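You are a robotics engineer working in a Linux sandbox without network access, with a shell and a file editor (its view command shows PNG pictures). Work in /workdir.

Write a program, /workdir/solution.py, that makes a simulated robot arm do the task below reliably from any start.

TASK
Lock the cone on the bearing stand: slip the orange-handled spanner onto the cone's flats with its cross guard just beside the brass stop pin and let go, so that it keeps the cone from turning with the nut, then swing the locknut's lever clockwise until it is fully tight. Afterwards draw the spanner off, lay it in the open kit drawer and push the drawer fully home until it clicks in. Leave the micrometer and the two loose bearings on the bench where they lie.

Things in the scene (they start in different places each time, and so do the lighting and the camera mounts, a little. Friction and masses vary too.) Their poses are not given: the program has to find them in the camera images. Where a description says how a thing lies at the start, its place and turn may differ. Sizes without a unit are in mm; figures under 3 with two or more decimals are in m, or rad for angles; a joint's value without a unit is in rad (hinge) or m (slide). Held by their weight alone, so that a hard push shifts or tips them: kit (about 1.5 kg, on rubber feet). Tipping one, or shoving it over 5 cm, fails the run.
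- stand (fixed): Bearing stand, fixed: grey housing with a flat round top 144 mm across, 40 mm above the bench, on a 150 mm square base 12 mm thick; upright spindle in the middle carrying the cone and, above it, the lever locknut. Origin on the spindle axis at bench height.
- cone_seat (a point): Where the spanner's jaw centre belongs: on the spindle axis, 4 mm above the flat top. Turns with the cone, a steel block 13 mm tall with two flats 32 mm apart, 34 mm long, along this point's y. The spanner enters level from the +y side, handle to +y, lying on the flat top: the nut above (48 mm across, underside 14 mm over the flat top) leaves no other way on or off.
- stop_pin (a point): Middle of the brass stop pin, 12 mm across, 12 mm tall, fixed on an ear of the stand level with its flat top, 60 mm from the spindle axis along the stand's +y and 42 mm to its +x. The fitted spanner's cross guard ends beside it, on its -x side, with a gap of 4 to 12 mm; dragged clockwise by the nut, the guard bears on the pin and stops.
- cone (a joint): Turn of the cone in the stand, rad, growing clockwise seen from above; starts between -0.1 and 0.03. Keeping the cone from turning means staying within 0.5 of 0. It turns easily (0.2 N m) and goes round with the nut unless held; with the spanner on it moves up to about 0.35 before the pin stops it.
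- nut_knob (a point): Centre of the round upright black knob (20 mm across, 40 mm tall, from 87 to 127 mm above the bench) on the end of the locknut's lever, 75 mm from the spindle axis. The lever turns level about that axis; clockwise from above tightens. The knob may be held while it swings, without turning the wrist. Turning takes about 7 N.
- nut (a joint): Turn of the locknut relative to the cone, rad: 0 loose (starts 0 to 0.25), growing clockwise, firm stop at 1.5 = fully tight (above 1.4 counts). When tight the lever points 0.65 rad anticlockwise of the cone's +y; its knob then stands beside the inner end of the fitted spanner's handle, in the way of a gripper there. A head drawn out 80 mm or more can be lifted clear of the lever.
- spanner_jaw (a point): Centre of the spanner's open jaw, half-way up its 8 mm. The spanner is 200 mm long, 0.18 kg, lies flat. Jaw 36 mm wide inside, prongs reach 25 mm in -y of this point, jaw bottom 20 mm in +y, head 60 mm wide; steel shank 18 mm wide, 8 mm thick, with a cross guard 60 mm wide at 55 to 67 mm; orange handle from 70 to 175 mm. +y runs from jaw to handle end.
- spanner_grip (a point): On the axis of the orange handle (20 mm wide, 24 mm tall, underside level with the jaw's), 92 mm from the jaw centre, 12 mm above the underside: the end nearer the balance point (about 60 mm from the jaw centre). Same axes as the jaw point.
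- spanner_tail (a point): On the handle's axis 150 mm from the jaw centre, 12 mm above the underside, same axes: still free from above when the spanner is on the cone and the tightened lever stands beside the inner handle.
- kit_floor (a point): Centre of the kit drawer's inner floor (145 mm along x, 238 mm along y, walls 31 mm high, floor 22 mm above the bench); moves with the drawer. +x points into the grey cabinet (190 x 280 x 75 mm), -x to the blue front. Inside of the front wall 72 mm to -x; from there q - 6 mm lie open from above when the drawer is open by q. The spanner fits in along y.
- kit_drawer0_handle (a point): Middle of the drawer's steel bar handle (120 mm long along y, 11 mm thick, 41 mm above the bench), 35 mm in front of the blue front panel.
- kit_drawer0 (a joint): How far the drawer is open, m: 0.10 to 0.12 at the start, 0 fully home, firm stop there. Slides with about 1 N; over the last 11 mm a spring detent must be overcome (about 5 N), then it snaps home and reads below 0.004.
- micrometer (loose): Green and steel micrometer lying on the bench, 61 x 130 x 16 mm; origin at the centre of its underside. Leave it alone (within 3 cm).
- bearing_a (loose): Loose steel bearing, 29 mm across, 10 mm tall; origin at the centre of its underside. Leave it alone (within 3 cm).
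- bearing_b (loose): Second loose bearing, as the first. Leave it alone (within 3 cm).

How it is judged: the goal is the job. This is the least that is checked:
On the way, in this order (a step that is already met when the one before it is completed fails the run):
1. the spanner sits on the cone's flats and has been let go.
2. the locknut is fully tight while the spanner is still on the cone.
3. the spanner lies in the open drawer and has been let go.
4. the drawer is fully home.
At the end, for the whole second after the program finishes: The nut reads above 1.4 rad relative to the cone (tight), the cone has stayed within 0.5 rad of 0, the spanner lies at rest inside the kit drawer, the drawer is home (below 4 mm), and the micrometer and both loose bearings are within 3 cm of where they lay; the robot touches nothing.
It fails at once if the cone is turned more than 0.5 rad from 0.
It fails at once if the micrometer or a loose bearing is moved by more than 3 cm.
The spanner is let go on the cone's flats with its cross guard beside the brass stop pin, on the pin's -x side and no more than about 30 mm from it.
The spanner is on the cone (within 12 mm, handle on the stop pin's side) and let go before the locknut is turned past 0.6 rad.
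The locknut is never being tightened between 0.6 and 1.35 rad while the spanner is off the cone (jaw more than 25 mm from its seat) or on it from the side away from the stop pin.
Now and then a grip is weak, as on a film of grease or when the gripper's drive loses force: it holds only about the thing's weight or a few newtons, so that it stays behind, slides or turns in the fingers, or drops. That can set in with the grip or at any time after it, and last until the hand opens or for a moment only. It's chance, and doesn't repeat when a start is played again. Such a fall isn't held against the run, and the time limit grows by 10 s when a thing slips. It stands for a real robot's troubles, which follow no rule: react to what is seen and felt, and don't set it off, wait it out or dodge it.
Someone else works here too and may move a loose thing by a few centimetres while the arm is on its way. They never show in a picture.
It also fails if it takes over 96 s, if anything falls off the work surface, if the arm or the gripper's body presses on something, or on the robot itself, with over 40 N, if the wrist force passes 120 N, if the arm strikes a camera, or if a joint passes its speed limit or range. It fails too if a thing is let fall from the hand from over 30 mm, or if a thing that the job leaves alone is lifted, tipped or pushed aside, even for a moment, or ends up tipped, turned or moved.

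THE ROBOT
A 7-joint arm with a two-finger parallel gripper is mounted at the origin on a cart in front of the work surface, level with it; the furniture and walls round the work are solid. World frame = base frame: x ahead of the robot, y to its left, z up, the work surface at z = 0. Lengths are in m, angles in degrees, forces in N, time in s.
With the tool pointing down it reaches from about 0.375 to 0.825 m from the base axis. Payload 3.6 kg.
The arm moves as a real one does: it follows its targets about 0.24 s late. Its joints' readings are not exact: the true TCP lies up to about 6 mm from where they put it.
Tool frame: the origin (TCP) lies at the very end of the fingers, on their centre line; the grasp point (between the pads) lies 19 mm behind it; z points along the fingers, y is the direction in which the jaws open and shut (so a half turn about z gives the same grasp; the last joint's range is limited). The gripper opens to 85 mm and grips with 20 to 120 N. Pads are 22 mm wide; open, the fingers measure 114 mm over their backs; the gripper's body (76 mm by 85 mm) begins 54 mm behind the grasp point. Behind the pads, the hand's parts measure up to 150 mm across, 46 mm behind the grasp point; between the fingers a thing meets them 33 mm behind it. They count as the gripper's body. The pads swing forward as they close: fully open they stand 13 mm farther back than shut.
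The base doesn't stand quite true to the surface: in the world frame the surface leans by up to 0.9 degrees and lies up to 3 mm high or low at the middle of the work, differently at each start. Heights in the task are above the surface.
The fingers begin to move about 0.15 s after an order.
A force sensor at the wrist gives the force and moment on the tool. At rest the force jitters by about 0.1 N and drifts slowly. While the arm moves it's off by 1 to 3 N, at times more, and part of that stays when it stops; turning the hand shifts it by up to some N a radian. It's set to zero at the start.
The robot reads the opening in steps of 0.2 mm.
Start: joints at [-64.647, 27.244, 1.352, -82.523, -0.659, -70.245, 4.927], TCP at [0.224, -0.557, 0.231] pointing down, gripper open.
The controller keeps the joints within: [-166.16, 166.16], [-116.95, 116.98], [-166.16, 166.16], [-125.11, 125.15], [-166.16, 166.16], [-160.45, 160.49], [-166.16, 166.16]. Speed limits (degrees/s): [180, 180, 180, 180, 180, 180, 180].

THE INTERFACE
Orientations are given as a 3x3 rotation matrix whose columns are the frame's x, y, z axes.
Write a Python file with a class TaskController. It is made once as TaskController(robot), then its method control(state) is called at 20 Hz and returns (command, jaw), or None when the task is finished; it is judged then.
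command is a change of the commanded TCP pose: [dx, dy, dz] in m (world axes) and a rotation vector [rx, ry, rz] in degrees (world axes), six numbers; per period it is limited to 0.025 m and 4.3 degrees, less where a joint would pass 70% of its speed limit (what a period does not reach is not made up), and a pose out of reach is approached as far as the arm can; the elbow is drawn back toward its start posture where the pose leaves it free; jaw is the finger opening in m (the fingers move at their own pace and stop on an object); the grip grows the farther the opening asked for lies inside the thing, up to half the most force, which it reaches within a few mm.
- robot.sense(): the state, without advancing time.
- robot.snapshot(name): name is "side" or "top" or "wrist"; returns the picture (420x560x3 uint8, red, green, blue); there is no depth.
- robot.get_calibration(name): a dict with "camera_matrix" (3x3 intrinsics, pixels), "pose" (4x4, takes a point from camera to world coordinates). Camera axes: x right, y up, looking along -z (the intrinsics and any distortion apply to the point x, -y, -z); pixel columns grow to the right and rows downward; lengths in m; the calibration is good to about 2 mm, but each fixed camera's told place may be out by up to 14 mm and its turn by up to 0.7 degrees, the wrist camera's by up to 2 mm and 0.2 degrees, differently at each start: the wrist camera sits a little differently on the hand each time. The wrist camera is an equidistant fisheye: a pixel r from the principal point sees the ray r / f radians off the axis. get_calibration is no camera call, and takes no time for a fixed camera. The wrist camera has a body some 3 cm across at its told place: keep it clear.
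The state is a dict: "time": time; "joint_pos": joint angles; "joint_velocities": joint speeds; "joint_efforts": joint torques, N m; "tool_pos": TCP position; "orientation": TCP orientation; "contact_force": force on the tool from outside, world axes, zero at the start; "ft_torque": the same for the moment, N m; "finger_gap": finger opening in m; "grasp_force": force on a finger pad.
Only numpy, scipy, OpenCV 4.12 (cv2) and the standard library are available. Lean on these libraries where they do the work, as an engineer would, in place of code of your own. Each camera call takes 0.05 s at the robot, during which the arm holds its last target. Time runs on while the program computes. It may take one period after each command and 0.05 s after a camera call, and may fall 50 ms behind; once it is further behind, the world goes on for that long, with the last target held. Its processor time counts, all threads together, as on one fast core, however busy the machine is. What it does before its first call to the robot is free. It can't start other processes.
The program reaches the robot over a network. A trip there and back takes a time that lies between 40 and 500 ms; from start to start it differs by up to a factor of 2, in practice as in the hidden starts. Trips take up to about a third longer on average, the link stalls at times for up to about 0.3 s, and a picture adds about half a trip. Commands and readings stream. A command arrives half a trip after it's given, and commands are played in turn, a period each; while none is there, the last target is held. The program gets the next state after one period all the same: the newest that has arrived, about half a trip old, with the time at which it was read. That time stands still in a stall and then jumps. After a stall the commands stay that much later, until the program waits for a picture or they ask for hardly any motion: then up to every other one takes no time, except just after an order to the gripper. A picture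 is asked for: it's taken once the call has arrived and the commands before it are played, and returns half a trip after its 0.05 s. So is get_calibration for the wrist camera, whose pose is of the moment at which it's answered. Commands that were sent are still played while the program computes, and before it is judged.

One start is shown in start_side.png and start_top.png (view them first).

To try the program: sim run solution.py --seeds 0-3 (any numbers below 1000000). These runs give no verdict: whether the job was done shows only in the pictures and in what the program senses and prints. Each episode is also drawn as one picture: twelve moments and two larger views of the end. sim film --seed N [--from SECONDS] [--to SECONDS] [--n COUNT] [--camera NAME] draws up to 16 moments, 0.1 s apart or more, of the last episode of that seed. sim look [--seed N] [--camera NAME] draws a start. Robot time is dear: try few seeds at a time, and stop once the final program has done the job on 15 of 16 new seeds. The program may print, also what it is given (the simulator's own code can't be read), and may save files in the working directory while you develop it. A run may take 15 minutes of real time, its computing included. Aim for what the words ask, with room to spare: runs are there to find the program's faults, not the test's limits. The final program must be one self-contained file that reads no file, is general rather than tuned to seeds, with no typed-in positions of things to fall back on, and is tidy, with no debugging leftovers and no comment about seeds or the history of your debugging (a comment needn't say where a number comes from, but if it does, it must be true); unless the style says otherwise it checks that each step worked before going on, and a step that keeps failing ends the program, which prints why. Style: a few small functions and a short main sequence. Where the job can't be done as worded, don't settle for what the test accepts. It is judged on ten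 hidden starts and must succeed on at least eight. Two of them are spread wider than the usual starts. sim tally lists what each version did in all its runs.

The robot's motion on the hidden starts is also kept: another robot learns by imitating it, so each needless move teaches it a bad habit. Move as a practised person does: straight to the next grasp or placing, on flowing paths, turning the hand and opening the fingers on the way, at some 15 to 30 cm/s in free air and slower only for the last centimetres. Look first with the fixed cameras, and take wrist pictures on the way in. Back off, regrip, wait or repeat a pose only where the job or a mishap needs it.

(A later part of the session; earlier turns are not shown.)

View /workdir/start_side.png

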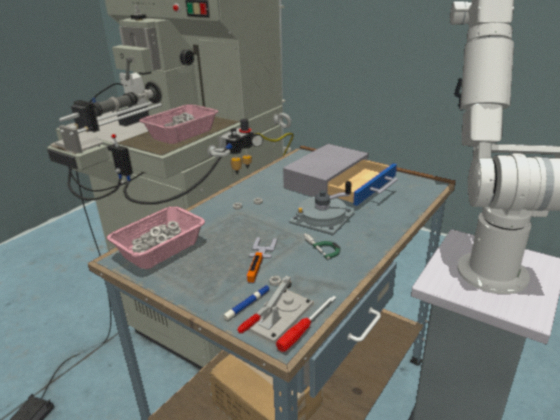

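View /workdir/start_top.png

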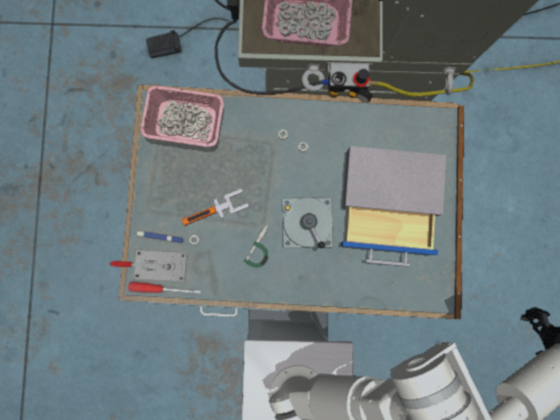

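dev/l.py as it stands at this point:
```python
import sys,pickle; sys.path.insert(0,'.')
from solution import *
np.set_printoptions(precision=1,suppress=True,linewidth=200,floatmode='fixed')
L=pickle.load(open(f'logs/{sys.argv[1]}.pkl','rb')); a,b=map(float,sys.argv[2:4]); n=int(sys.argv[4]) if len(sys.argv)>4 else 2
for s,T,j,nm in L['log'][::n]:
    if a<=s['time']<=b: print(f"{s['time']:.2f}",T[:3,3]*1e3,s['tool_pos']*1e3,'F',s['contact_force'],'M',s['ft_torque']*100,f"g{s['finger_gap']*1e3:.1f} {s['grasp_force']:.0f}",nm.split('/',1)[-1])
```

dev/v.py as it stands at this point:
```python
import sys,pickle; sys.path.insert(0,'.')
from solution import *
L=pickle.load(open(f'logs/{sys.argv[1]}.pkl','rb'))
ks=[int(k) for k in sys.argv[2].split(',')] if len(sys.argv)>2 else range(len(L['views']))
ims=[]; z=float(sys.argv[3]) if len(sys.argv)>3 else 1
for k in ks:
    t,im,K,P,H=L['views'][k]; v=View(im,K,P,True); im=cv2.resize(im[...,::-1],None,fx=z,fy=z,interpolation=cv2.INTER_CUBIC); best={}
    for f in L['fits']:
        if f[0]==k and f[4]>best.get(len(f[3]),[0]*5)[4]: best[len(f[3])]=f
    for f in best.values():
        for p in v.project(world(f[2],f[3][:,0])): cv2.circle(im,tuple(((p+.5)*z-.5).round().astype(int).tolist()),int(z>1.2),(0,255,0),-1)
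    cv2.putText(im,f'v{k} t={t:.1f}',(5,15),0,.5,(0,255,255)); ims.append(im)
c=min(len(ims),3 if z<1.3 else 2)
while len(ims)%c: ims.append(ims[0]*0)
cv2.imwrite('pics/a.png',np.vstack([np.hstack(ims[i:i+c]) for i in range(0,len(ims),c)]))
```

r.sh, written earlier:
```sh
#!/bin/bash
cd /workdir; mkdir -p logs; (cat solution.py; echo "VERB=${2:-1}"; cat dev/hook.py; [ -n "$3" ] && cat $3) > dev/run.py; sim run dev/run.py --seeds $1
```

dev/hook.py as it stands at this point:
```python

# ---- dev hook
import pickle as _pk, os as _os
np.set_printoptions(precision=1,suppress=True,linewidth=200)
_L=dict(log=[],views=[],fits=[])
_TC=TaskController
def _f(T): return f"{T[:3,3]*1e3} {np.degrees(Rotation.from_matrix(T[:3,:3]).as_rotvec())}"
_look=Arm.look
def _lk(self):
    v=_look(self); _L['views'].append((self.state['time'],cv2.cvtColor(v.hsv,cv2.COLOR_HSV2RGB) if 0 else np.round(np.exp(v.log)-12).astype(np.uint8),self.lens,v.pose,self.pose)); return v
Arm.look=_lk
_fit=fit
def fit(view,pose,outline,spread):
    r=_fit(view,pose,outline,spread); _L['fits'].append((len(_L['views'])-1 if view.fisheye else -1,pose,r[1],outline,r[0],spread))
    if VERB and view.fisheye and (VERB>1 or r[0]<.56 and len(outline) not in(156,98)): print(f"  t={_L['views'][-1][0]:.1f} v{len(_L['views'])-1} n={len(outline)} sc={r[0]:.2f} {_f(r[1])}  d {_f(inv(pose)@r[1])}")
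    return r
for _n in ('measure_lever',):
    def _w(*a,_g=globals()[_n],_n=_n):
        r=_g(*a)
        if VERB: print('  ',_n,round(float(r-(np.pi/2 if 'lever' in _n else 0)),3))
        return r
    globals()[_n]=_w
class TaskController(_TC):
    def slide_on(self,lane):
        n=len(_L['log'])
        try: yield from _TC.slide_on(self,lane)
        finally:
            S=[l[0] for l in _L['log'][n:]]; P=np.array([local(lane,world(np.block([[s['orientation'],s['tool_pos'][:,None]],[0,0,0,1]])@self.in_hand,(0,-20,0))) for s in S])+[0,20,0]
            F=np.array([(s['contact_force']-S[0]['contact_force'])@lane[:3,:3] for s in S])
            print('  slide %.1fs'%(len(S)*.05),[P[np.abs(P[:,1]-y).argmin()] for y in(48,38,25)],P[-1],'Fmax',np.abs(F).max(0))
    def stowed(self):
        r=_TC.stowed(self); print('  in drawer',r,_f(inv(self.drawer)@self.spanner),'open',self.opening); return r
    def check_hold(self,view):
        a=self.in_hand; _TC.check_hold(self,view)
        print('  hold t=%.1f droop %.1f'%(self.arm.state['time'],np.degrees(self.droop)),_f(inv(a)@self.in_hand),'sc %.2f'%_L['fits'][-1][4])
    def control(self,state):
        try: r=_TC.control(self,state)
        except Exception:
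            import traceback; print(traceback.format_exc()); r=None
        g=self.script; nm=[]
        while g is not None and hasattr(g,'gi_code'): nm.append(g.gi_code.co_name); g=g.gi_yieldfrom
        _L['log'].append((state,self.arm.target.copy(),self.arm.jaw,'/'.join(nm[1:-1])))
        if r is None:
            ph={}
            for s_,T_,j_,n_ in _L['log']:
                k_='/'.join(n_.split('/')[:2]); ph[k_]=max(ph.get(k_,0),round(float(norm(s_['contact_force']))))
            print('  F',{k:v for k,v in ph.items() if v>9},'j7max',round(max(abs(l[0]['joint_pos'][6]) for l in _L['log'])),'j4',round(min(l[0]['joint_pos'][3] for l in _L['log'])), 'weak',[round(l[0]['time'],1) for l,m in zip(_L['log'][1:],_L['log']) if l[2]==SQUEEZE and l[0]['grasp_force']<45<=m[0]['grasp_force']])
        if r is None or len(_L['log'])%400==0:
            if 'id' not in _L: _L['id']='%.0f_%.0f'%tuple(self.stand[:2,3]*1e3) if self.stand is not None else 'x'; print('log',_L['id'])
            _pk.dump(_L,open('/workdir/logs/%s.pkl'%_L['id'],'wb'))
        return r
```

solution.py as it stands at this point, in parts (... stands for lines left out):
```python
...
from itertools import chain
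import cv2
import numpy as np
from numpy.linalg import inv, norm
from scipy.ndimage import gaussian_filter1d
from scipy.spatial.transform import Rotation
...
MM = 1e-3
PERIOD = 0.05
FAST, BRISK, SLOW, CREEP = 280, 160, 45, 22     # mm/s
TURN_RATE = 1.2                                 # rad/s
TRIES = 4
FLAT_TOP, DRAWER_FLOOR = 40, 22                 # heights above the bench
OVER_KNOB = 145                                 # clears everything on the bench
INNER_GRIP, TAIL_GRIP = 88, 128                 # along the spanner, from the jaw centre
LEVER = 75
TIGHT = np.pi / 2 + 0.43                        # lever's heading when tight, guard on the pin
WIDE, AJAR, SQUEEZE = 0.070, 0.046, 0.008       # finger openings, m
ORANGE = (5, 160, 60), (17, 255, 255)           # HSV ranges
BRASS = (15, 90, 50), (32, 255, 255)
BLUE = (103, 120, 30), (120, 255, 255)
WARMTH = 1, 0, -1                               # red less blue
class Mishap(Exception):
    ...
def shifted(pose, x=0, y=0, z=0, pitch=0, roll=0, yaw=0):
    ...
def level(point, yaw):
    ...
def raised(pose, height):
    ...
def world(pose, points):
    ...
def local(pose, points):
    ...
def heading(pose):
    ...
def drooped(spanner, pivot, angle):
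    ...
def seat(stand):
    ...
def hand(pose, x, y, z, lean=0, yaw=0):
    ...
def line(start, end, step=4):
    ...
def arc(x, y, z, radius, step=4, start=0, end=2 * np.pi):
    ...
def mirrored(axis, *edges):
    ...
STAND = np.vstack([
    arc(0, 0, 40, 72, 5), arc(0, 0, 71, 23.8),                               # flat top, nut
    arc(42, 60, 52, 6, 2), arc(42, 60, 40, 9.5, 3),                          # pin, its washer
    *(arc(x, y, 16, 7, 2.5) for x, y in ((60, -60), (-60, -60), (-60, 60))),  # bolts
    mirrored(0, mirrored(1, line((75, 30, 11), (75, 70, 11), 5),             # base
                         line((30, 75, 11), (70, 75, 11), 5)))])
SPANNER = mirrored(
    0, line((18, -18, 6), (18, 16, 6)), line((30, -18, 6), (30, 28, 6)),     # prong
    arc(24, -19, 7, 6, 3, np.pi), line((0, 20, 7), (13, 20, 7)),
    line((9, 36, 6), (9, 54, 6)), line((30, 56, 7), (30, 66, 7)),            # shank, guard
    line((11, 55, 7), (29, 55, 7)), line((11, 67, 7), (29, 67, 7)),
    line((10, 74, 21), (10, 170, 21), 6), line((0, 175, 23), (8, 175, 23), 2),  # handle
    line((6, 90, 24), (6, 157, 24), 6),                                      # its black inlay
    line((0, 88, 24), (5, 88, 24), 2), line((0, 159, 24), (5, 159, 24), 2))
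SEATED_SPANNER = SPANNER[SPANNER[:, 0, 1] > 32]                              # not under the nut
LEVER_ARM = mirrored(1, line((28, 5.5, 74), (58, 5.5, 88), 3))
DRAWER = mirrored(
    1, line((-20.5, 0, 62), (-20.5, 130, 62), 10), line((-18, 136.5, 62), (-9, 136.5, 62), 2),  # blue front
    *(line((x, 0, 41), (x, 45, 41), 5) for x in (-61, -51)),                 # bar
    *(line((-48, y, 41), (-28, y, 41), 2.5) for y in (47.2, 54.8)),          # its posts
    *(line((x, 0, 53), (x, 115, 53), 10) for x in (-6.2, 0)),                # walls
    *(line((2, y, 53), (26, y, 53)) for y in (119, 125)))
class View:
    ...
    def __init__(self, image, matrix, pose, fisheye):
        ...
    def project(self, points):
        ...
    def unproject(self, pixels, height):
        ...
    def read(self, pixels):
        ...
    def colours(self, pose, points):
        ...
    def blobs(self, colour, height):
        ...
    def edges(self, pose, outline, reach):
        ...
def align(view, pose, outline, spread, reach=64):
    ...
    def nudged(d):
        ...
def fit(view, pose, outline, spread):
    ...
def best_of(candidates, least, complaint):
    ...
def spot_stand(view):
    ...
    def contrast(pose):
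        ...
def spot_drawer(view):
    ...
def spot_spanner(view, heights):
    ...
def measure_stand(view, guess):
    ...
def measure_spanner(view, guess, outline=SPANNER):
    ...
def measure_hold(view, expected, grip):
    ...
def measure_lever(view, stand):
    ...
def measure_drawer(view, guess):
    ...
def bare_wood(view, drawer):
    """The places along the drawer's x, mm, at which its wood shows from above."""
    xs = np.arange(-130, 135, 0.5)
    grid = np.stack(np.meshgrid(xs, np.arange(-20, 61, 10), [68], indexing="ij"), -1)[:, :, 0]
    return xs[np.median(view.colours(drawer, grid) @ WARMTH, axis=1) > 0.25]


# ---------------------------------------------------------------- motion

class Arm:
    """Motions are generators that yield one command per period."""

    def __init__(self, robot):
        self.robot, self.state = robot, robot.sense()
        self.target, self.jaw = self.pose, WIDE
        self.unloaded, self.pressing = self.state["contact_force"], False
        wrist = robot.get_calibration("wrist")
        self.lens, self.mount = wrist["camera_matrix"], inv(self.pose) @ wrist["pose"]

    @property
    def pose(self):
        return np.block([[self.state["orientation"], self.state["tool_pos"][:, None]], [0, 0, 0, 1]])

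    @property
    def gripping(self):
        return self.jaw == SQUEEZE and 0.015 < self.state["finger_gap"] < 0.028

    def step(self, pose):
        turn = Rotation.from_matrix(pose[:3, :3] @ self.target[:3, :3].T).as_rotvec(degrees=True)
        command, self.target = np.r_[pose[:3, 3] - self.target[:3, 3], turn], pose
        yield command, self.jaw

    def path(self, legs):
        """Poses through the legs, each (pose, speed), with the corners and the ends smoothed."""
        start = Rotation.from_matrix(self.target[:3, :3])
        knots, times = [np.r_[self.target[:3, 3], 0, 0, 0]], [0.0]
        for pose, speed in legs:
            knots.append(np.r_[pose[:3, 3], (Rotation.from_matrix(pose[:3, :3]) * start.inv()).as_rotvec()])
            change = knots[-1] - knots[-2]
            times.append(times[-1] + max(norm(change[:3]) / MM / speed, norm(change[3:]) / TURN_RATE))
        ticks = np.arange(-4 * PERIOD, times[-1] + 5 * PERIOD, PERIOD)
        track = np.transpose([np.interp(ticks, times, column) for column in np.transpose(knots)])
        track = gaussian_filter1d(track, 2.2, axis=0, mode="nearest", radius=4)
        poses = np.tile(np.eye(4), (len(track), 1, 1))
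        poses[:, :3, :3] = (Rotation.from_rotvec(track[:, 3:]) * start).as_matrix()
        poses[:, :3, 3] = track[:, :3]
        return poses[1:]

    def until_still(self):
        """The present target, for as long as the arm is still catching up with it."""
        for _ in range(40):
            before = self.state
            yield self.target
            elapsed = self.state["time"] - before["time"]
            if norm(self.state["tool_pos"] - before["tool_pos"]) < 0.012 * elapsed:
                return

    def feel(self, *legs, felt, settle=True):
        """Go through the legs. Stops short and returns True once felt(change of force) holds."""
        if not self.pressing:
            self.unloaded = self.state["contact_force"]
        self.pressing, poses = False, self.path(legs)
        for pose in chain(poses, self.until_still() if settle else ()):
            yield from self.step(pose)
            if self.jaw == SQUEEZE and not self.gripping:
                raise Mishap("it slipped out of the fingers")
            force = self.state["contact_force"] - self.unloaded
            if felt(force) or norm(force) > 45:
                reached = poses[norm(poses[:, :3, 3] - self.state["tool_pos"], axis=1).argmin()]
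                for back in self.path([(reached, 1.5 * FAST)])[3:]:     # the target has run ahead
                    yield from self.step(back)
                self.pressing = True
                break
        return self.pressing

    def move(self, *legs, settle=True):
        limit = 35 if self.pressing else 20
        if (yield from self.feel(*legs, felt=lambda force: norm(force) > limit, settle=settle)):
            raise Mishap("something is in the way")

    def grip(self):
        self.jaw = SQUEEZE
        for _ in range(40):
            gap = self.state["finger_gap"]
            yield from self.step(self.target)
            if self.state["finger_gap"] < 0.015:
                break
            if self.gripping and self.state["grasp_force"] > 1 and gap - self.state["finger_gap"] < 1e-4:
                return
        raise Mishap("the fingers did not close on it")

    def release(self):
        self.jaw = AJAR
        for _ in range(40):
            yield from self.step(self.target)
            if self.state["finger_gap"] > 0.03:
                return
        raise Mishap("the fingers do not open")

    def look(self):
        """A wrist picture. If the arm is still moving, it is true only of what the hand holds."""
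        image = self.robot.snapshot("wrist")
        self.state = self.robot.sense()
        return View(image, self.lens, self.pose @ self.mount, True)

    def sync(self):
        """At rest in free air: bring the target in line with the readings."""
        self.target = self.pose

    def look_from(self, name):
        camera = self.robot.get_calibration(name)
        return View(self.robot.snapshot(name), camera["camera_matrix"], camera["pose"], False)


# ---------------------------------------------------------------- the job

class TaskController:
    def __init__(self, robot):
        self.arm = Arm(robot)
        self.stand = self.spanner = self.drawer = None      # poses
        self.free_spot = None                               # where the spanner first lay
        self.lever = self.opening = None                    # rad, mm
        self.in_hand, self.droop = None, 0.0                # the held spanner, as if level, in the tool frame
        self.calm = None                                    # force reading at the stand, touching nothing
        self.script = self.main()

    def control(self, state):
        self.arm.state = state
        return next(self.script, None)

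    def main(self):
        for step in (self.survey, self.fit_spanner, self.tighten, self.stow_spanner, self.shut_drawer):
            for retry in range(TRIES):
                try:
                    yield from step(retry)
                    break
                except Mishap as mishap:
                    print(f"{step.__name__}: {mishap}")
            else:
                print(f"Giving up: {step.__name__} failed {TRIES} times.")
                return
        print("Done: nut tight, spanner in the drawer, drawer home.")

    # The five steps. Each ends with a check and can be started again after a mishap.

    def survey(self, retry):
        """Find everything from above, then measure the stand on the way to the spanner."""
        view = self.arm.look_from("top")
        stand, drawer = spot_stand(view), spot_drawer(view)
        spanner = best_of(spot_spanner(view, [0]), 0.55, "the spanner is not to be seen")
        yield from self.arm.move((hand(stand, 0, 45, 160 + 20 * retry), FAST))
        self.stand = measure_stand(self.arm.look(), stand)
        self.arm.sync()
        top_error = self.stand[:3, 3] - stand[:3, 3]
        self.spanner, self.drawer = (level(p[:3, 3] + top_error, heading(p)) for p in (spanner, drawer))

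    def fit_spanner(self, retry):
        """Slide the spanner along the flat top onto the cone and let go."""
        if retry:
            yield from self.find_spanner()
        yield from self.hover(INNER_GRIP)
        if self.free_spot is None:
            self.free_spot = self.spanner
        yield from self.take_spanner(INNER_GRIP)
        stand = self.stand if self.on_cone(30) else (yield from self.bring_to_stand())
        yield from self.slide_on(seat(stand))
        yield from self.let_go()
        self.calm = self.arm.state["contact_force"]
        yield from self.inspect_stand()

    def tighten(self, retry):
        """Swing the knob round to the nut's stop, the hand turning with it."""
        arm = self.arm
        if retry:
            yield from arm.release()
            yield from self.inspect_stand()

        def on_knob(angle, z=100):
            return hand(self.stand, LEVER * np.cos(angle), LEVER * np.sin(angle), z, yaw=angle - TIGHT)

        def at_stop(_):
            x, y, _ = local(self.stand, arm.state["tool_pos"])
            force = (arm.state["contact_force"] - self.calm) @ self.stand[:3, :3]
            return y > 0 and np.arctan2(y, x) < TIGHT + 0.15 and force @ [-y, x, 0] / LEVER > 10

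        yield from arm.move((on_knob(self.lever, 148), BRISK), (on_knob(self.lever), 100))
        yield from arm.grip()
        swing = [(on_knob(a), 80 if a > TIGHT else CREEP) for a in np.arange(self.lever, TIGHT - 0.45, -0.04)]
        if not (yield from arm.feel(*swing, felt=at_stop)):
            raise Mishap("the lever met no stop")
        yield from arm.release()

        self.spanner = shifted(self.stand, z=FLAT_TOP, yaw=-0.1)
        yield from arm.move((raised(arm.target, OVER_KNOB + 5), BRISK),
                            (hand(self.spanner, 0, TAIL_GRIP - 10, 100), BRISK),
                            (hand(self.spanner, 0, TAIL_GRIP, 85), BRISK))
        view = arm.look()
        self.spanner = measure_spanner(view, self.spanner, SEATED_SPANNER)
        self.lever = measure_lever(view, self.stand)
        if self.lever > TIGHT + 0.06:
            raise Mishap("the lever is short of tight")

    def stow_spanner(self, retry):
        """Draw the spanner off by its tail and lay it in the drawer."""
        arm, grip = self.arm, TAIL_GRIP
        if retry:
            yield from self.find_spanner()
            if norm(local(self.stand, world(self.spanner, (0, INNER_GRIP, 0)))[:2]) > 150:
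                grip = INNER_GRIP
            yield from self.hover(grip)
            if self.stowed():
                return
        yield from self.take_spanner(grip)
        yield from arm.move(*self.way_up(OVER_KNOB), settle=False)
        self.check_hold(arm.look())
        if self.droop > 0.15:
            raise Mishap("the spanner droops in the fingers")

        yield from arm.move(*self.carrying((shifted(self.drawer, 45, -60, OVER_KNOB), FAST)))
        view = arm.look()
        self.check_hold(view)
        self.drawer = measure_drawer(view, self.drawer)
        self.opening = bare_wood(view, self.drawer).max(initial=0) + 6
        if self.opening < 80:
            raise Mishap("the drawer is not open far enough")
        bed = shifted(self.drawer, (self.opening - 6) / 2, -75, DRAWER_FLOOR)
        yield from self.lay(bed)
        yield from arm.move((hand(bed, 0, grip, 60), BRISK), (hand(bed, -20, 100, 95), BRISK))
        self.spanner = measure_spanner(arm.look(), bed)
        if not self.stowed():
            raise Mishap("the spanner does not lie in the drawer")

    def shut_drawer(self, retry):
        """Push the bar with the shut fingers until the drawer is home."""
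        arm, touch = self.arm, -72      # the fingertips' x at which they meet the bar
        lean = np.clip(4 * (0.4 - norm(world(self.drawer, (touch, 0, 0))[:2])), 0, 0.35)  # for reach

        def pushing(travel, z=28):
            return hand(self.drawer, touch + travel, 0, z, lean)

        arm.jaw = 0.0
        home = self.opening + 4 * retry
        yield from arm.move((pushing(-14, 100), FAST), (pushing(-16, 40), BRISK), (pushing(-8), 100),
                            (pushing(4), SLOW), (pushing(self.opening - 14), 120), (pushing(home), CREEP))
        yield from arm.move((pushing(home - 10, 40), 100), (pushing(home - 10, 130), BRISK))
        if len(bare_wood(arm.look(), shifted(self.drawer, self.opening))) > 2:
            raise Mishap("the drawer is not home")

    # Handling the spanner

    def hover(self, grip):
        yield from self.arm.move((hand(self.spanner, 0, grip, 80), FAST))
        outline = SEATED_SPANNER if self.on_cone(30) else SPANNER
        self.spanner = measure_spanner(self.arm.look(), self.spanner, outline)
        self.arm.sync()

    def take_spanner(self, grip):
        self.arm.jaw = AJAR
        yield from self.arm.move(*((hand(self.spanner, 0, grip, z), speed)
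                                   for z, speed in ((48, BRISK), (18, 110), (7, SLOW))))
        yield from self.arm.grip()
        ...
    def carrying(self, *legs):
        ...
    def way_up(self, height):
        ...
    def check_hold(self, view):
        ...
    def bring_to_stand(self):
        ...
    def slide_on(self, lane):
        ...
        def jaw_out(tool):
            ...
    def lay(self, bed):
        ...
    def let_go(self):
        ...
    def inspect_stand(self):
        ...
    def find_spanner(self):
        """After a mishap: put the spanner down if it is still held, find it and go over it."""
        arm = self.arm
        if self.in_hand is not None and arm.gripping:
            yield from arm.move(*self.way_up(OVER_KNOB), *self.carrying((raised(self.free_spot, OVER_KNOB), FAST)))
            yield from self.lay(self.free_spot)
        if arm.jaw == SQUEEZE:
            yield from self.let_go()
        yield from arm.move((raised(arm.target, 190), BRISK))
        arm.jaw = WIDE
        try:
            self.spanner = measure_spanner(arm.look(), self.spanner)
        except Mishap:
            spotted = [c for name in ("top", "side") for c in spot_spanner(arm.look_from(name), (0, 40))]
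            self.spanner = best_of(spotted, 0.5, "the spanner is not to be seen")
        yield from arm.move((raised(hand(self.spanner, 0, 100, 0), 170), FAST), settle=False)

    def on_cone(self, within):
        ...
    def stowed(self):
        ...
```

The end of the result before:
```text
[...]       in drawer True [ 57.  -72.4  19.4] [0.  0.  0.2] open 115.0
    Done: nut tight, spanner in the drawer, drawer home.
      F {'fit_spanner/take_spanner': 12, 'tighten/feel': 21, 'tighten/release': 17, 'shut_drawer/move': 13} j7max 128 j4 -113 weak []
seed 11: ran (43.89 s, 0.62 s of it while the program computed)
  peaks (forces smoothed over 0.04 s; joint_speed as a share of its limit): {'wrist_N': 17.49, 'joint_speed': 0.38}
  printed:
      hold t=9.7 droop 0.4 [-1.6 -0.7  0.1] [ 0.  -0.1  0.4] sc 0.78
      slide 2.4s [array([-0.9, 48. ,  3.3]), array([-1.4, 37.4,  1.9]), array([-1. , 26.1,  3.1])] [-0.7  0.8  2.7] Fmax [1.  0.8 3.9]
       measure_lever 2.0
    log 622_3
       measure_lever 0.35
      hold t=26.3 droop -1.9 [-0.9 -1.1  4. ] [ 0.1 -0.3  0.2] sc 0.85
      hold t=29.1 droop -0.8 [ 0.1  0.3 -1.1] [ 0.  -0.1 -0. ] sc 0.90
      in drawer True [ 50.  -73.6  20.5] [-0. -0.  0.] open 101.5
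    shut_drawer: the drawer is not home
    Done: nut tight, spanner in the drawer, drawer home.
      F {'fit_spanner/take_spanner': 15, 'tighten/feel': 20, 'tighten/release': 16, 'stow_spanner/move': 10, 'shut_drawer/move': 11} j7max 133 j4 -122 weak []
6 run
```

```bash
cd /workdir; python3 dev/l.py 622_3 33 38.5 4;echo; python3 dev/l.py 522_7 5.6 7.9 3; echo; python3 dev/l.py 664_25 10.5 14 3; echo;  python3 dev/l.py 628_160 24 32 5; python3 dev/v.py 622_3 7,8,9
```

View /workdir/pics/a.png

```text
33.05 [ 372.5 -252.4  108.7] [ 425.5 -245.0  116.6] F [-0.6  0.1  0.5] M [-0.6 -5.7 -1.0] g27.7 0 move/feel
33.25 [ 326.0 -258.5   96.9] [ 402.5 -245.9  112.5] F [-0.3 -0.4  0.8] M [-1.6 -2.7 -0.8] g0.3 0 move/feel
33.45 [ 311.2 -260.3   71.0] [ 359.2 -253.3  105.0] F [-1.5  1.1 -0.2] M [ 0.1  0.8 -1.0] g0.0 0 move/feel
33.65 [ 312.5 -260.5   42.6] [ 323.6 -260.1   89.5] F [-2.6 -0.4  1.1] M [-3.4  8.5 -0.3] g0.0 0 move/feel
33.85 [ 320.5 -261.2   29.2] [ 314.3 -260.3   64.3] F [-1.1 -0.1  0.8] M [ 0.7  1.0 -1.2] g0.0 0 move/feel
34.05 [ 332.4 -262.2   27.8] [ 315.0 -261.6   42.0] F [-1.2 -0.4 -0.4] M [ 0.7  0.3 -1.5] g0.0 0 move/feel
34.25 [ 353.1 -263.9   27.8] [ 320.3 -260.5   30.1] F [-2.4  0.5 -0.0] M [ 1.5  2.9 -0.4] g0.0 0 move/feel
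34.45 [ 377.0 -265.9   27.8] [ 337.2 -262.3   27.6] F [-3.2  1.0  1.6] M [ 2.4 24.6 -1.3] g-0.0 1 move/feel
34.65 [ 400.2 -267.9   27.8] [ 359.3 -263.9   27.0] F [-2.9  0.6  1.4] M [ 6.2 25.1 -0.8] g-0.0 1 move/feel
34.85 [ 414.5 -269.1   27.8] [ 382.7 -265.8   26.9] F [-1.9  1.3  1.8] M [12.0 21.7 -0.6] g-0.0 1 move/feel
35.05 [ 419.6 -269.5   27.8] [ 402.7 -267.4   26.8] F [-1.6  1.7  0.8] M [12.9 15.0 -0.1] g-0.0 1 move/feel
35.25 [ 424.0 -269.9   27.8] [ 413.7 -268.3   26.8] F [-1.9  1.8  0.5] M [14.8 15.5 -0.6] g-0.0 1 move/feel
35.45 [ 426.7 -270.1   27.8] [ 418.9 -268.7   26.8] F [-5.0  1.7  1.9] M [25.7 65.4 -0.1] g-0.0 2 move/feel
35.65 [ 427.1 -270.1   27.8] [ 421.5 -268.9   26.7] F [-7.5  3.8  5.3] M [ 56.1 108.4   1.7] g-0.0 3 move/feel
35.85 [ 427.1 -270.1   27.8] [ 424.9 -269.2   26.8] F [-4.0  2.5  2.7] M [40.7 48.6  1.7] g-0.0 2 move/feel
36.05 [ 424.7 -269.9   31.0] [ 426.2 -269.2   26.9] F [-2.6  0.9  0.6] M [16.2 25.1 -0.5] g-0.0 1 move/feel
36.25 [ 418.5 -269.4   48.6] [ 426.3 -269.2   26.9] F [-2.5  0.4  0.7] M [ 5.6 25.5 -1.9] g-0.0 1 move/feel
36.45 [ 417.1 -269.3   78.8] [ 424.5 -269.0   35.2] F [-1.0  0.2 -0.5] M [ 0.3  0.4 -0.1] g0.0 0 move/feel
36.65 [ 417.1 -269.3  110.0] [ 417.0 -267.8   56.8] F [-0.9 -0.3 -0.7] M [ 1.0  1.4 -0.2] g0.0 0 move/feel
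36.85 [ 417.1 -269.3  127.9] [ 414.8 -268.5   86.1] F [-1.2 -1.1  0.0] M [ 0.7 -0.6 -1.4] g0.0 0 move/feel
37.05 [ 417.1 -269.3  129.8] [ 415.2 -269.0  112.3] F [-1.2  0.5  0.1] M [ 0.3 -0.9 -1.3] g0.0 0 move/feel
37.25 [ 417.1 -269.3  129.8] [ 415.6 -269.1  124.8] F [-1.1  0.4  0.5] M [ 0.4 -0.8 -0.5] g0.0 0 move/feel
37.45 [ 416.6 -269.3  129.7] [ 415.5 -269.1  128.0] F [-0.9  0.5  0.4] M [-0.5 -0.2 -0.2] g0.0 0 move/feel
37.80 [ 398.6 -267.7  124.5] [ 416.5 -268.2  128.9] F [-0.8  0.5  0.1] M [ 0.1 -0.7 -1.3] g0.0 0 move/feel
38.00 [ 350.7 -263.7  110.4] [ 411.9 -268.2  128.0] F [-0.6  0.7  0.5] M [-0.7 -5.0 -1.2] g0.0 0 move/feel
38.20 [ 316.2 -260.8   89.1] [ 384.1 -263.1  119.2] F [ 0.2  0.4 -0.4] M [ 9.1 -7.7 -1.0] g0.0 0 move/feel
38.40 [ 310.9 -260.3   58.9] [ 342.8 -261.4  103.6] F [-0.9  0.1  0.3] M [ 0.7  2.5 -0.5] g0.0 0 move/feel

5.65 [586.4 248.7  77.5] [586.5 249.0  78.6] F [ 0.3 -1.8 -0.1] M [-3.2 -1.7 -1.7] g70.0 0 take_spanner/move/feel
5.80 [585.7 248.2  67.9] [586.4 249.1  78.4] F [ 0.4 -1.6  0.0] M [-1.9 -2.2  0.4] g70.0 0 take_spanner/move/feel
5.95 [584.7 247.6  49.6] [586.6 249.3  76.8] F [-0.3 -2.0  0.0] M [-3.9 -0.9 -1.5] g50.7 0 take_spanner/move/feel
6.10 [584.3 247.4  32.2] [587.3 249.8  68.7] F [ 0.2 -2.3  0.9] M [-3.2 -1.1 -1.2] g46.0 0 take_spanner/move/feel
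6.25 [584.3 247.4  19.9] [585.6 248.9  52.8] F [ 0.1 -1.0  0.6] M [-2.6 -2.4 -0.9] g46.0 0 take_spanner/move/feel
6.40 [584.3 247.4  13.0] [584.6 248.4  36.5] F [ 0.8 -1.8 -0.1] M [-2.3 -1.6 -1.0] g46.0 0 take_spanner/move/feel
6.55 [584.3 247.4  10.4] [584.3 248.2  23.8] F [ 0.4 -1.5 -0.1] M [-2.1 -2.5  0.1] g46.0 0 take_spanner/move/feel
6.70 [584.3 247.4  10.1] [584.2 248.1  15.8] F [ 0.3 -1.6 -0.2] M [-1.4 -2.2 -0.5] g46.0 0 take_spanner/move/feel
6.85 [584.3 247.4  10.1] [584.1 248.1  11.9] F [ 0.6 -2.0 -0.0] M [-2.0 -2.6 -0.2] g46.0 0 take_spanner/move/feel
7.00 [584.3 247.4  10.1] [584.2 248.1  10.5] F [ 0.3 -1.9  0.1] M [-3.3 -1.8 -0.5] g46.0 0 take_spanner/grip
7.15 [584.3 247.4  10.1] [584.0 248.1  10.0] F [ 0.2 -2.0  0.3] M [-3.2 -2.3 -0.6] g46.0 0 take_spanner/grip
7.30 [584.3 247.4  10.1] [583.8 248.0   9.7] F [ 0.6 -1.7  0.3] M [-2.8 -2.1 -0.8] g26.5 0 take_spanner/grip
7.45 [584.3 247.4  10.5] [583.9 247.9   9.9] F [-0.1 -1.4  6.4] M [-1.8 -2.6  1.9] g18.6 63 bring_to_stand/move/feel
7.60 [584.3 247.4  18.8] [583.8 247.9   9.9] F [ 1.4 -0.7  4.0] M [  6.2 -31.1   4.6] g18.6 63 bring_to_stand/move/feel
7.75 [583.4 245.6  42.5] [583.5 247.8   9.9] F [ 2.0 -0.7  3.2] M [  5.8 -36.5   3.9] g18.6 63 bring_to_stand/move/feel
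7.90 [575.8 230.9  66.9] [580.7 246.7  14.6] F [ 0.3 -1.5 -3.5] M [ 4.8 -2.0 -1.8] g18.6 62 bring_to_stand/move/feel

10.56 [665.8 158.9  53.3] [666.3 171.4  58.7] F [ 1.5 -1.0 -1.5] M [ 4.2 -3.2 -0.4] g18.6 62 slide_on/slide_on/feel
10.71 [665.7 155.4  53.3] [665.9 166.1  55.0] F [ 1.7 -1.9 -1.6] M [ 2.7 -2.9  0.5] g18.6 62 slide_on/slide_on/feel
10.86 [665.6 152.1  53.3] [665.6 161.2  53.2] F [ 1.4 -1.2 -1.2] M [ 3.1 -3.3  0.4] g18.6 62 slide_on/slide_on/feel
11.01 [665.5 148.1  53.3] [665.2 157.2  51.9] F [ 1.2 -0.8 -1.4] M [ 2.8 -3.3 -0.3] g18.6 62 slide_on/slide_on/feel
11.16 [665.4 141.5  53.3] [664.8 153.7  50.9] F [ 1.9 -1.0 -1.2] M [ 2.9 -4.5 -0.8] g18.6 62 slide_on/slide_on/feel
11.31 [665.4 141.9  53.3] [664.5 151.3  50.9] F [ 1.1  4.5 -1.4] M [110.9   6.8   1.3] g18.6 62 slide_on/slide_on/feel
11.46 [665.6 149.2  53.3] [664.3 149.9  51.7] F [ 1.2 12.3 -1.0] M [258.3  -3.5  20.2] g18.6 62 slide_on/slide_on/feel
11.61 [665.6 151.0  53.3] [664.8 148.8  51.9] F [ 3.0 10.6 -2.1] M [235.0 -30.0  33.2] g18.6 62 slide_on/slide_on/move/feel
11.76 [666.2 151.9  53.3] [664.5 149.6  52.0] F [ 3.7  4.1 -1.3] M [ 99.5 -39.9  27.1] g18.6 62 slide_on/slide_on/move/feel
11.91 [666.9 153.4  53.3] [664.0 150.1  52.5] F [ 1.7  1.2 -1.9] M [ 55.8 -11.1   8.7] g18.6 62 slide_on/slide_on/move/feel
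12.06 [667.2 153.8  53.3] [665.4 150.2  54.1] F [ 0.9 -1.4 -1.3] M [ 0.4 -3.7  0.8] g18.6 62 slide_on/slide_on/move/feel
12.21 [667.2 153.7  53.3] [666.6 151.8  54.7] F [ 1.2 -1.3 -1.4] M [ 1.8 -4.5  0.7] g18.6 62 slide_on/slide_on/feel
12.36 [667.1 152.9  53.3] [666.9 152.8  53.9] F [ 1.5 -1.7 -1.1] M [ 2.3 -3.0  1.7] g18.6 62 slide_on/slide_on/feel
12.51 [667.1 150.3  53.3] [666.9 153.2  53.4] F [ 1.4 -1.2 -1.1] M [ 3.3 -2.0  0.7] g18.6 62 slide_on/slide_on/feel
12.66 [667.0 145.3  53.3] [666.9 153.5  53.3] F [ 1.4 -1.4 -1.2] M [ 2.3 -3.1  0.9] g18.6 62 slide_on/slide_on/feel
12.81 [666.8 137.5  53.3] [667.0 152.8  53.3] F [ 1.1 -1.1 -1.5] M [ 3.6 -4.7  0.7] g18.6 62 slide_on/slide_on/feel
12.96 [666.6 128.6  53.2] [667.5 148.2  52.6] F [ 1.9 -1.1 -1.7] M [ 3.1 -5.2 -0.0] g18.6 62 slide_on/slide_on/feel
13.11 [666.4 120.4  53.0] [666.4 140.8  50.6] F [ 1.9 -1.0 -1.6] M [  4.8 -13.6   5.4] g18.6 62 slide_on/slide_on/feel
13.26 [666.3 115.2  52.5] [666.3 132.8  51.5] F [ 1.5 -1.0 -2.1] M [  5.4 -14.2   5.9] g18.6 62 slide_on/slide_on/feel
13.41 [666.3 113.6  52.3] [666.3 124.3  52.3] F [ 1.6 -0.8 -1.7] M [ 12.4 -17.3   2.8] g18.6 62 slide_on/slide_on/feel
13.56 [666.3 113.6  52.3] [666.4 120.0  52.4] F [ 3.2  1.5 -1.6] M [ 54.0 -35.5  -3.6] g18.6 62 slide_on/slide_on/feel
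13.71 [666.3 113.6  52.3] [666.2 116.4  52.3] F [ 3.1  1.4 -1.7] M [ 52.9 -40.7  -2.8] g18.6 62 slide_on/slide_on/feel
13.86 [666.3 113.6  52.3] [666.1 115.1  52.2] F [ 3.5  1.4 -1.2] M [ 54.3 -42.7  -2.0] g18.6 62 let_go/release

24.24 [619.1 288.3  56.0] [618.8 288.4  96.0] F [-1.6  2.1 -0.4] M [1.0 0.7 3.4] g46.0 0 take_spanner/move/feel
24.48 [619.1 288.3  45.4] [618.8 288.5  68.5] F [-1.0  1.6  0.3] M [2.0 0.1 2.5] g46.0 0 take_spanner/move/feel
24.74 [619.1 288.3  44.2] [618.8 288.5  50.8] F [-1.7  1.5 -0.9] M [1.7 1.0 3.5] g46.0 0 take_spanner/move/feel
24.98 [619.1 288.3  44.2] [618.9 288.5  45.5] F [-0.9  1.8  0.1] M [1.2 0.8 3.4] g46.0 0 take_spanner/grip
25.24 [619.1 288.3  44.2] [618.9 288.5  44.4] F [-1.1  1.7  0.3] M [1.2 0.0 2.5] g45.5 0 take_spanner/grip
25.49 [619.1 288.3  44.2] [618.0 288.0  44.0] F [-1.6  2.3  1.6] M [-9.4 -0.8 -2.2] g18.8 62 move/feel
25.74 [618.7 293.0  45.0] [618.0 288.1  43.5] F [-3.5  0.9  2.5] M [-11.6  33.3 -13.1] g19.4 26 move/feel
25.99 [617.4 305.8  46.6] [618.1 288.3  43.3] F [-4.5 -0.0  2.3] M [-28.2  53.6  -9.5] g19.4 25 move/feel
26.24 [615.0 325.6  47.1] [617.9 294.8  45.4] F [-6.3 -0.6 -0.8] M [-39.6  88.8  -6.1] g19.4 23 move/feel
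26.49 [611.0 357.4  47.8] [616.3 312.5  46.7] F [-5.1  0.1 -0.0] M [-39.1  80.1  -8.2] g19.4 22 move/feel
26.73 [608.0 386.2  66.0] [613.8 339.3  47.6] F [-4.4 -0.4  0.1] M [-38.1  52.0   0.5] g18.9 24 move/feel
26.99 [608.0 386.2  66.0] [608.5 377.1  56.2] F [-1.2  2.1  0.2] M [ 0.9 -0.2  3.3] g7.9 0 find_spanner/let_go/release
27.24 [608.0 386.2  67.2] [606.8 386.9  64.1] F [-1.1  1.7 -0.1] M [1.3 0.1 2.6] g37.5 0 find_spanner/move/feel
27.49 [608.0 386.2  90.3] [606.9 387.1  65.1] F [-1.0  1.7  0.1] M [ 0.6 -0.2  3.1] g46.0 0 find_spanner/move/feel
27.74 [608.0 386.2 130.0] [607.1 386.1  76.5] F [-1.8  1.7 -0.4] M [-0.2  0.3  4.0] g46.0 0 find_spanner/move/feel
27.99 [608.0 386.2 169.3] [608.0 386.6 111.8] F [-1.9  1.4 -0.2] M [ 0.7 -0.1  3.0] g46.0 0 find_spanner/move/feel
28.23 [608.0 386.2 189.3] [608.1 386.7 149.6] F [-2.1  1.4 -0.6] M [0.4 0.5 3.8] g46.0 0 find_spanner/move/feel
28.49 [608.0 386.2 190.0] [608.0 386.7 180.3] F [-1.4  1.5 -0.4] M [-0.1 -0.1  3.1] g46.0 0 find_spanner/move/feel
28.74 [608.0 386.2 190.0] [607.6 386.4 188.4] F [-1.5  1.2 -0.1] M [0.2 0.7 3.8] g46.0 0 find_spanner/move/feel
29.28 [609.7 367.2 187.0] [607.7 386.4 190.0] F [-1.4  1.3 -0.2] M [1.4 1.1 3.5] g46.0 0 find_spanner/move/feel
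29.53 [615.3 303.9 177.0] [609.1 379.4 190.1] F [-1.4  2.5 -0.5] M [7.1 0.6 2.7] g70.0 0 find_spanner/move/feel
29.78 [619.0 262.1 170.4] [613.7 333.5 182.5] F [-1.4  1.5  0.5] M [ 2.9 -0.0  3.2] g70.0 0 find_spanner/move/feel
30.03 [619.2 260.5 168.2] [620.6 275.9 174.4] F [-1.0  0.4  0.4] M [-3.8 -1.5  3.8] g70.0 0 hover/move/feel
30.28 [617.8 278.0 137.9] [618.3 264.7 170.1] F [-2.1  1.3 -0.0] M [0.4 1.6 3.2] g70.0 0 hover/move/feel
30.53 [617.0 287.4 121.7] [618.8 270.2 155.6] F [-1.9  1.3 -0.3] M [0.4 0.6 3.1] g70.0 0 hover/move/feel
30.78 [617.0 287.4 121.7] [616.7 284.1 129.1] F [-1.2  1.7 -0.7] M [1.6 0.7 2.8] g70.0 0 hover/move/feel
31.02 [617.0 287.4 121.7] [616.3 288.7 123.1] F [-1.4  1.3 -0.5] M [0.1 0.3 3.2] g70.0 0 hover/move/feel
31.55 [617.2 288.2 111.0] [616.8 287.7 121.8] F [-1.2  1.3  0.0] M [0.2 0.2 3.6] g70.0 0 take_spanner/move/feel
31.80 [618.3 288.4  78.2] [617.2 287.9 116.7] F [-1.2  1.3  0.1] M [0.4 1.3 2.8] g46.1 0 take_spanner/move/feel
```

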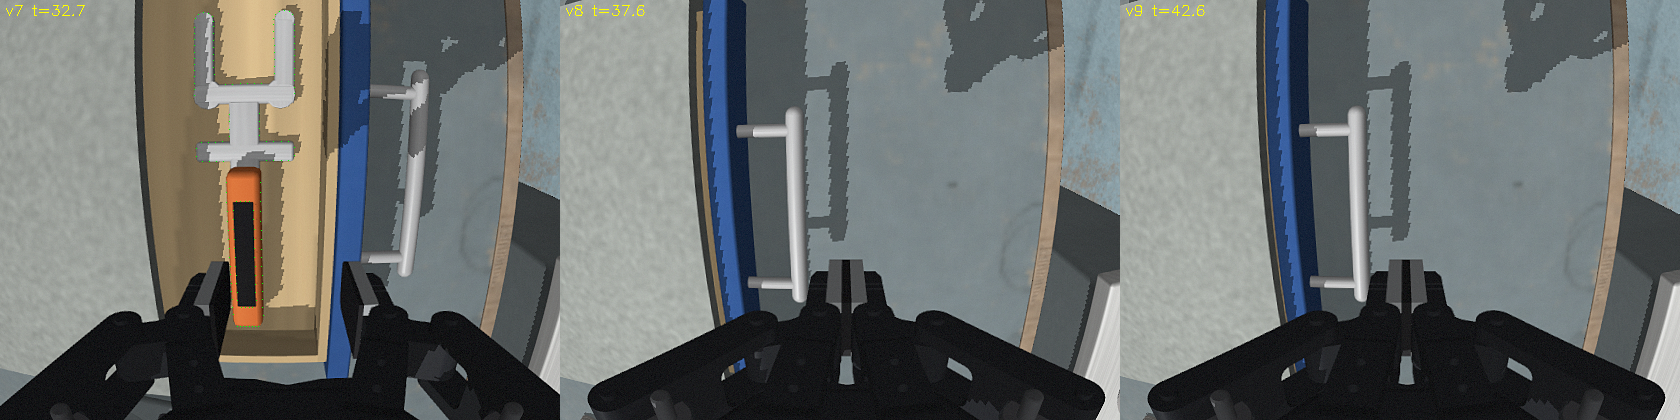

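```bash
cd /workdir; python3 - <<'E'
s=open('solution.py').read()
def cut(a,b,new):
    global s
    i=s.index(a); j=s.index(b,i) if b else len(s); s=s[:i]+new+s[j:]
def rep(a,b):
    global s
    assert a in s,a
    s=s.replace(a,b)
cut("    def shut_drawer","    # Handling the spanner",'''    def shut_drawer(self, retry):
        """Push the bar with the shut fingers, through the detent and up to the firm stop."""
        arm, home = self.arm, self.opening
        bar = shifted(self.drawer, -72)     # where the fingertips stand as they meet the bar
        lean = np.clip(4 * (0.4 - norm(bar[:2, 3])), 0, 0.35)       # close to the base, lean for reach

        def pushing(travel, z=28):
            return hand(bar, travel, 0, z, lean)

        def at_stop(force):
            past_detent = local(bar, arm.state["tool_pos"])[0] > home - 2
            return -force @ bar[:3, 0] > (6 if past_detent else 11) + 3 * retry

        arm.jaw = 0.0
        start = home - 16 if retry else 0
        if not (yield from arm.feel(
                (pushing(start - 14, 100), FAST), (pushing(start - 16, 40), BRISK), (pushing(start - 8), 100),
                (pushing(start + 4), SLOW), (pushing(home - 10), 120), (pushing(home + 16), CREEP), felt=at_stop)):
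            raise Mishap("the drawer met no stop")
        yield from arm.move((pushing(home - 12, 36), 100), (pushing(home - 12, 130), BRISK))
        if np.ptp(np.r_[bare_wood(arm.look(), shifted(self.drawer, home))] if 0 else 0) > 3:
            raise Mishap("the drawer is not home")

''')
rep("if np.ptp(np.r_[bare_wood(arm.look(), shifted(self.drawer, home))] if 0 else 0) > 3:","if len(bare_wood(arm.look(), shifted(self.drawer, home))) > 6:")
rep("        yield from arm.move((raised(hand(self.spanner, 0, 100, 0), 170), FAST), settle=False)\n","")
rep("find it and go over it.","rise and find it.")
rep('''    def hover(self, grip):
        yield from self.arm.move((hand(self.spanner, 0, grip, 80), FAST))
''','''    def hover(self, grip, from_above):
        over = hand(self.spanner, 0, grip, 80)
        yield from self.arm.move(*[(raised(over, OVER_KNOB + 20), FAST)] * bool(from_above), (over, FAST))
''')
rep("self.hover(INNER_GRIP)","self.hover(INNER_GRIP, from_above=retry)"); rep("self.hover(grip)","self.hover(grip, from_above=True)")
open('solution.py','w').write(s)
h=open('dev/hook.py').read()
h=h.replace("class TaskController(_TC):\n","""_bw=bare_wood
def bare_wood(v,d):
    r=_bw(v,d)
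    if len(r)<40: print('  wood',r)
    return r
class TaskController(_TC):
""")
open('dev/hook.py','w').write(h)
E
cat > dev/mkinj.sh <<'E'
# phase, delay after phase start, duration, jaw
cat > dev/inj.py <<F
_TC2=TaskController
class TaskController(_TC2):
    t0=None; over=False
    def control(self,state):
        r=_TC2.control(self,state)
        if r is None: return r
        cond=$1
        if self.t0 is None and r[1]==SQUEEZE and self.in_hand is not None and cond: self.t0=state['time']; print('INJECT',self.t0)
        if self.t0 is not None and r[1]!=SQUEEZE: self.over=True
        if self.t0 is not None and not self.over and state['time']<self.t0+$2: return r[0],$3
        return r
F
E
bash dev/mkinj.sh "self.lever is not None and local(self.stand,state['tool_pos'])[1]<190 and state['tool_pos'][2]>.13" 0.3 0.024; dev/r.sh 12-14 1 dev/inj.py | grep -v drawn
```

```text
seed 12: ran (54.78 s, 1.3 s of it while the program computed)
  peaks (forces smoothed over 0.04 s; joint_speed as a share of its limit): {'wrist_N': 46.4, 'joint_speed': 0.38}
  printed:
      hold t=9.9 droop -1.1 [-0.1  1.5  0.9] [-0.  -0.   0.7] sc 0.83
      slide 2.4s [array([-1.6, 47.4,  2.4]), array([-1.5, 37.5,  3.1]), array([-1.2, 24.2,  4. ])] [-0.9  3.3  3.4] Fmax [1.1 0.8 2.5]
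       measure_lever 2.15
    log 663_36
       measure_lever 0.4
    stow_spanner: something is in the way
    INJECT 27.9333
    stow_spanner: it slipped out of the fingers
      in drawer False [ 92.9 427.9  -2.2] [-0.  -0.  33.6] open None
    stow_spanner: it slipped out of the fingers
      in drawer False [ 91.5 427.   -2.7] [ 0.   0.  33.6] open None
      hold t=42.0 droop -0.8 [ 0.  -0.4  2.1] [-0.  -0.1  0.1] sc 0.84
      hold t=44.7 droop -1.1 [ 0.  -0.5  1.3] [-0. -0.  0.] sc 0.88
      in drawer True [ 51.8 -74.1  22.9] [ 0.  -0.  -0.2] open 107.5
      wood [-2.  -1.5]
    Done: nut tight, spanner in the drawer, drawer home.
      F {'tighten/feel': 20, 'tighten/release': 17, 'stow_spanner/take_spanner': 12, 'stow_spanner/move': 47, 'stow_spanner/find_spanner': 24, 'shut_drawer/feel': 17, 'shut_drawer/move': 12} j7max 130 j4 -117 weak [28.2, 34.8]
seed 13: ran (59.73 s, 1.53 s of it while the program computed)
  peaks (forces smoothed over 0.04 s; joint_speed as a share of its limit): {'wrist_N': 31.52, 'joint_speed': 0.38}; upsets: ['spanner was moved 32 mm at 3.1 s']
  printed:
      hold t=10.1 droop -1.1 [-0.2 -0.4  0.9] [ 0.  -0.   0.6] sc 0.82
      slide 2.4s [array([-0.1, 47.9,  4.3]), array([-0.9, 37.8,  2. ]), array([-0.5, 24.3,  3.7])] [-0.3  0.9  3.1] Fmax [0.8 0.7 2.3]
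       measure_lever 2.01
    log 668_34
       measure_lever 0.39
    stow_spanner: something is in the way
      in drawer False [ 64.8 375.4   2.5] [0.  0.  0.9] open None
      hold t=38.4 droop 0.0 [ 0.3  0.5 -1.1] [-0.  -0.   0.1] sc 0.81
    INJECT 38.925
    stow_spanner: it slipped out of the fingers
      in drawer False [ 71.7 264.4   0.7] [ -0.    0.  -16.1] open None
      hold t=47.3 droop -1.7 [-0.3 -0.6  1.3] [ 0.1 -0.1  0.4] sc 0.86
      hold t=49.4 droop -1.2 [0.1 0.2 0.5] [ 0. -0.  0.] sc 0.89
      in drawer True [ 56.7 -72.5  19.1] [-0.   0.   0.5] open 114.0
      wood [-3.5]
    Done: nut tight, spanner in the drawer, drawer home.
      F {'fit_spanner/take_spanner': 20, 'tighten/feel': 20, 'tighten/release': 16, 'stow_spanner/take_spanner': 21, 'stow_spanner/move': 29, 'stow_spanner/find_spanner': 12, 'shut_drawer/feel': 14, 'shut_drawer/move': 10} j7max 129 j4 -117 weak [39.2]
seed 14: ran (54.21 s, 1.18 s of it while the program computed)
  peaks (forces smoothed over 0.04 s; joint_speed as a share of its limit): {'wrist_N': 20.96, 'joint_speed': 0.4}
  printed:
      hold t=10.5 droop -1.1 [-0.7  0.2  1.1] [-0.   0.1  0.4] sc 0.80
      slide 2.4s [array([-0.5, 48.1,  4.5]), array([-1.4, 37.9,  3.4]), array([-0.2, 25.5,  3.9])] [-0.3  2.3  3.2] Fmax [0.7 0.8 0.9]
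       measure_lever 2.03
    log 590_-37
       measure_lever 0.36
      hold t=26.8 droop 0.0 [-0.8  1.1  1.1] [-0.   0.   0.1] sc 0.85
    INJECT 27.5167
    stow_spanner: it slipped out of the fingers
      in drawer False [ 46.2 150.7  -5.1] [ 3.5 -1.2 25.7] open None
    stow_spanner: it slipped out of the fingers
      in drawer False [ 44.  149.2  -0.7] [ 0.   0.  25.2] open None
      hold t=42.4 droop 3.4 [-1.3  0.5 -0. ] [-0.1 -0.2  0.1] sc 0.83
      hold t=44.1 droop 3.0 [ 0.1 -0.2  0. ] [-0. -0.  0.] sc 0.88
      in drawer True [ 51.4 -76.5  22.5] [-0.  -0.   0.2] open 107.0
      wood [-3.  -2.5]
    Done: nut tight, spanner in the drawer, drawer home.
      F {'tighten/feel': 22, 'tighten/release': 19, 'stow_spanner/take_spanner': 14, 'stow_spanner/move': 10, 'shut_drawer/feel': 11} j7max 137 j4 -118 weak [27.8, 35.3]
3 run
```

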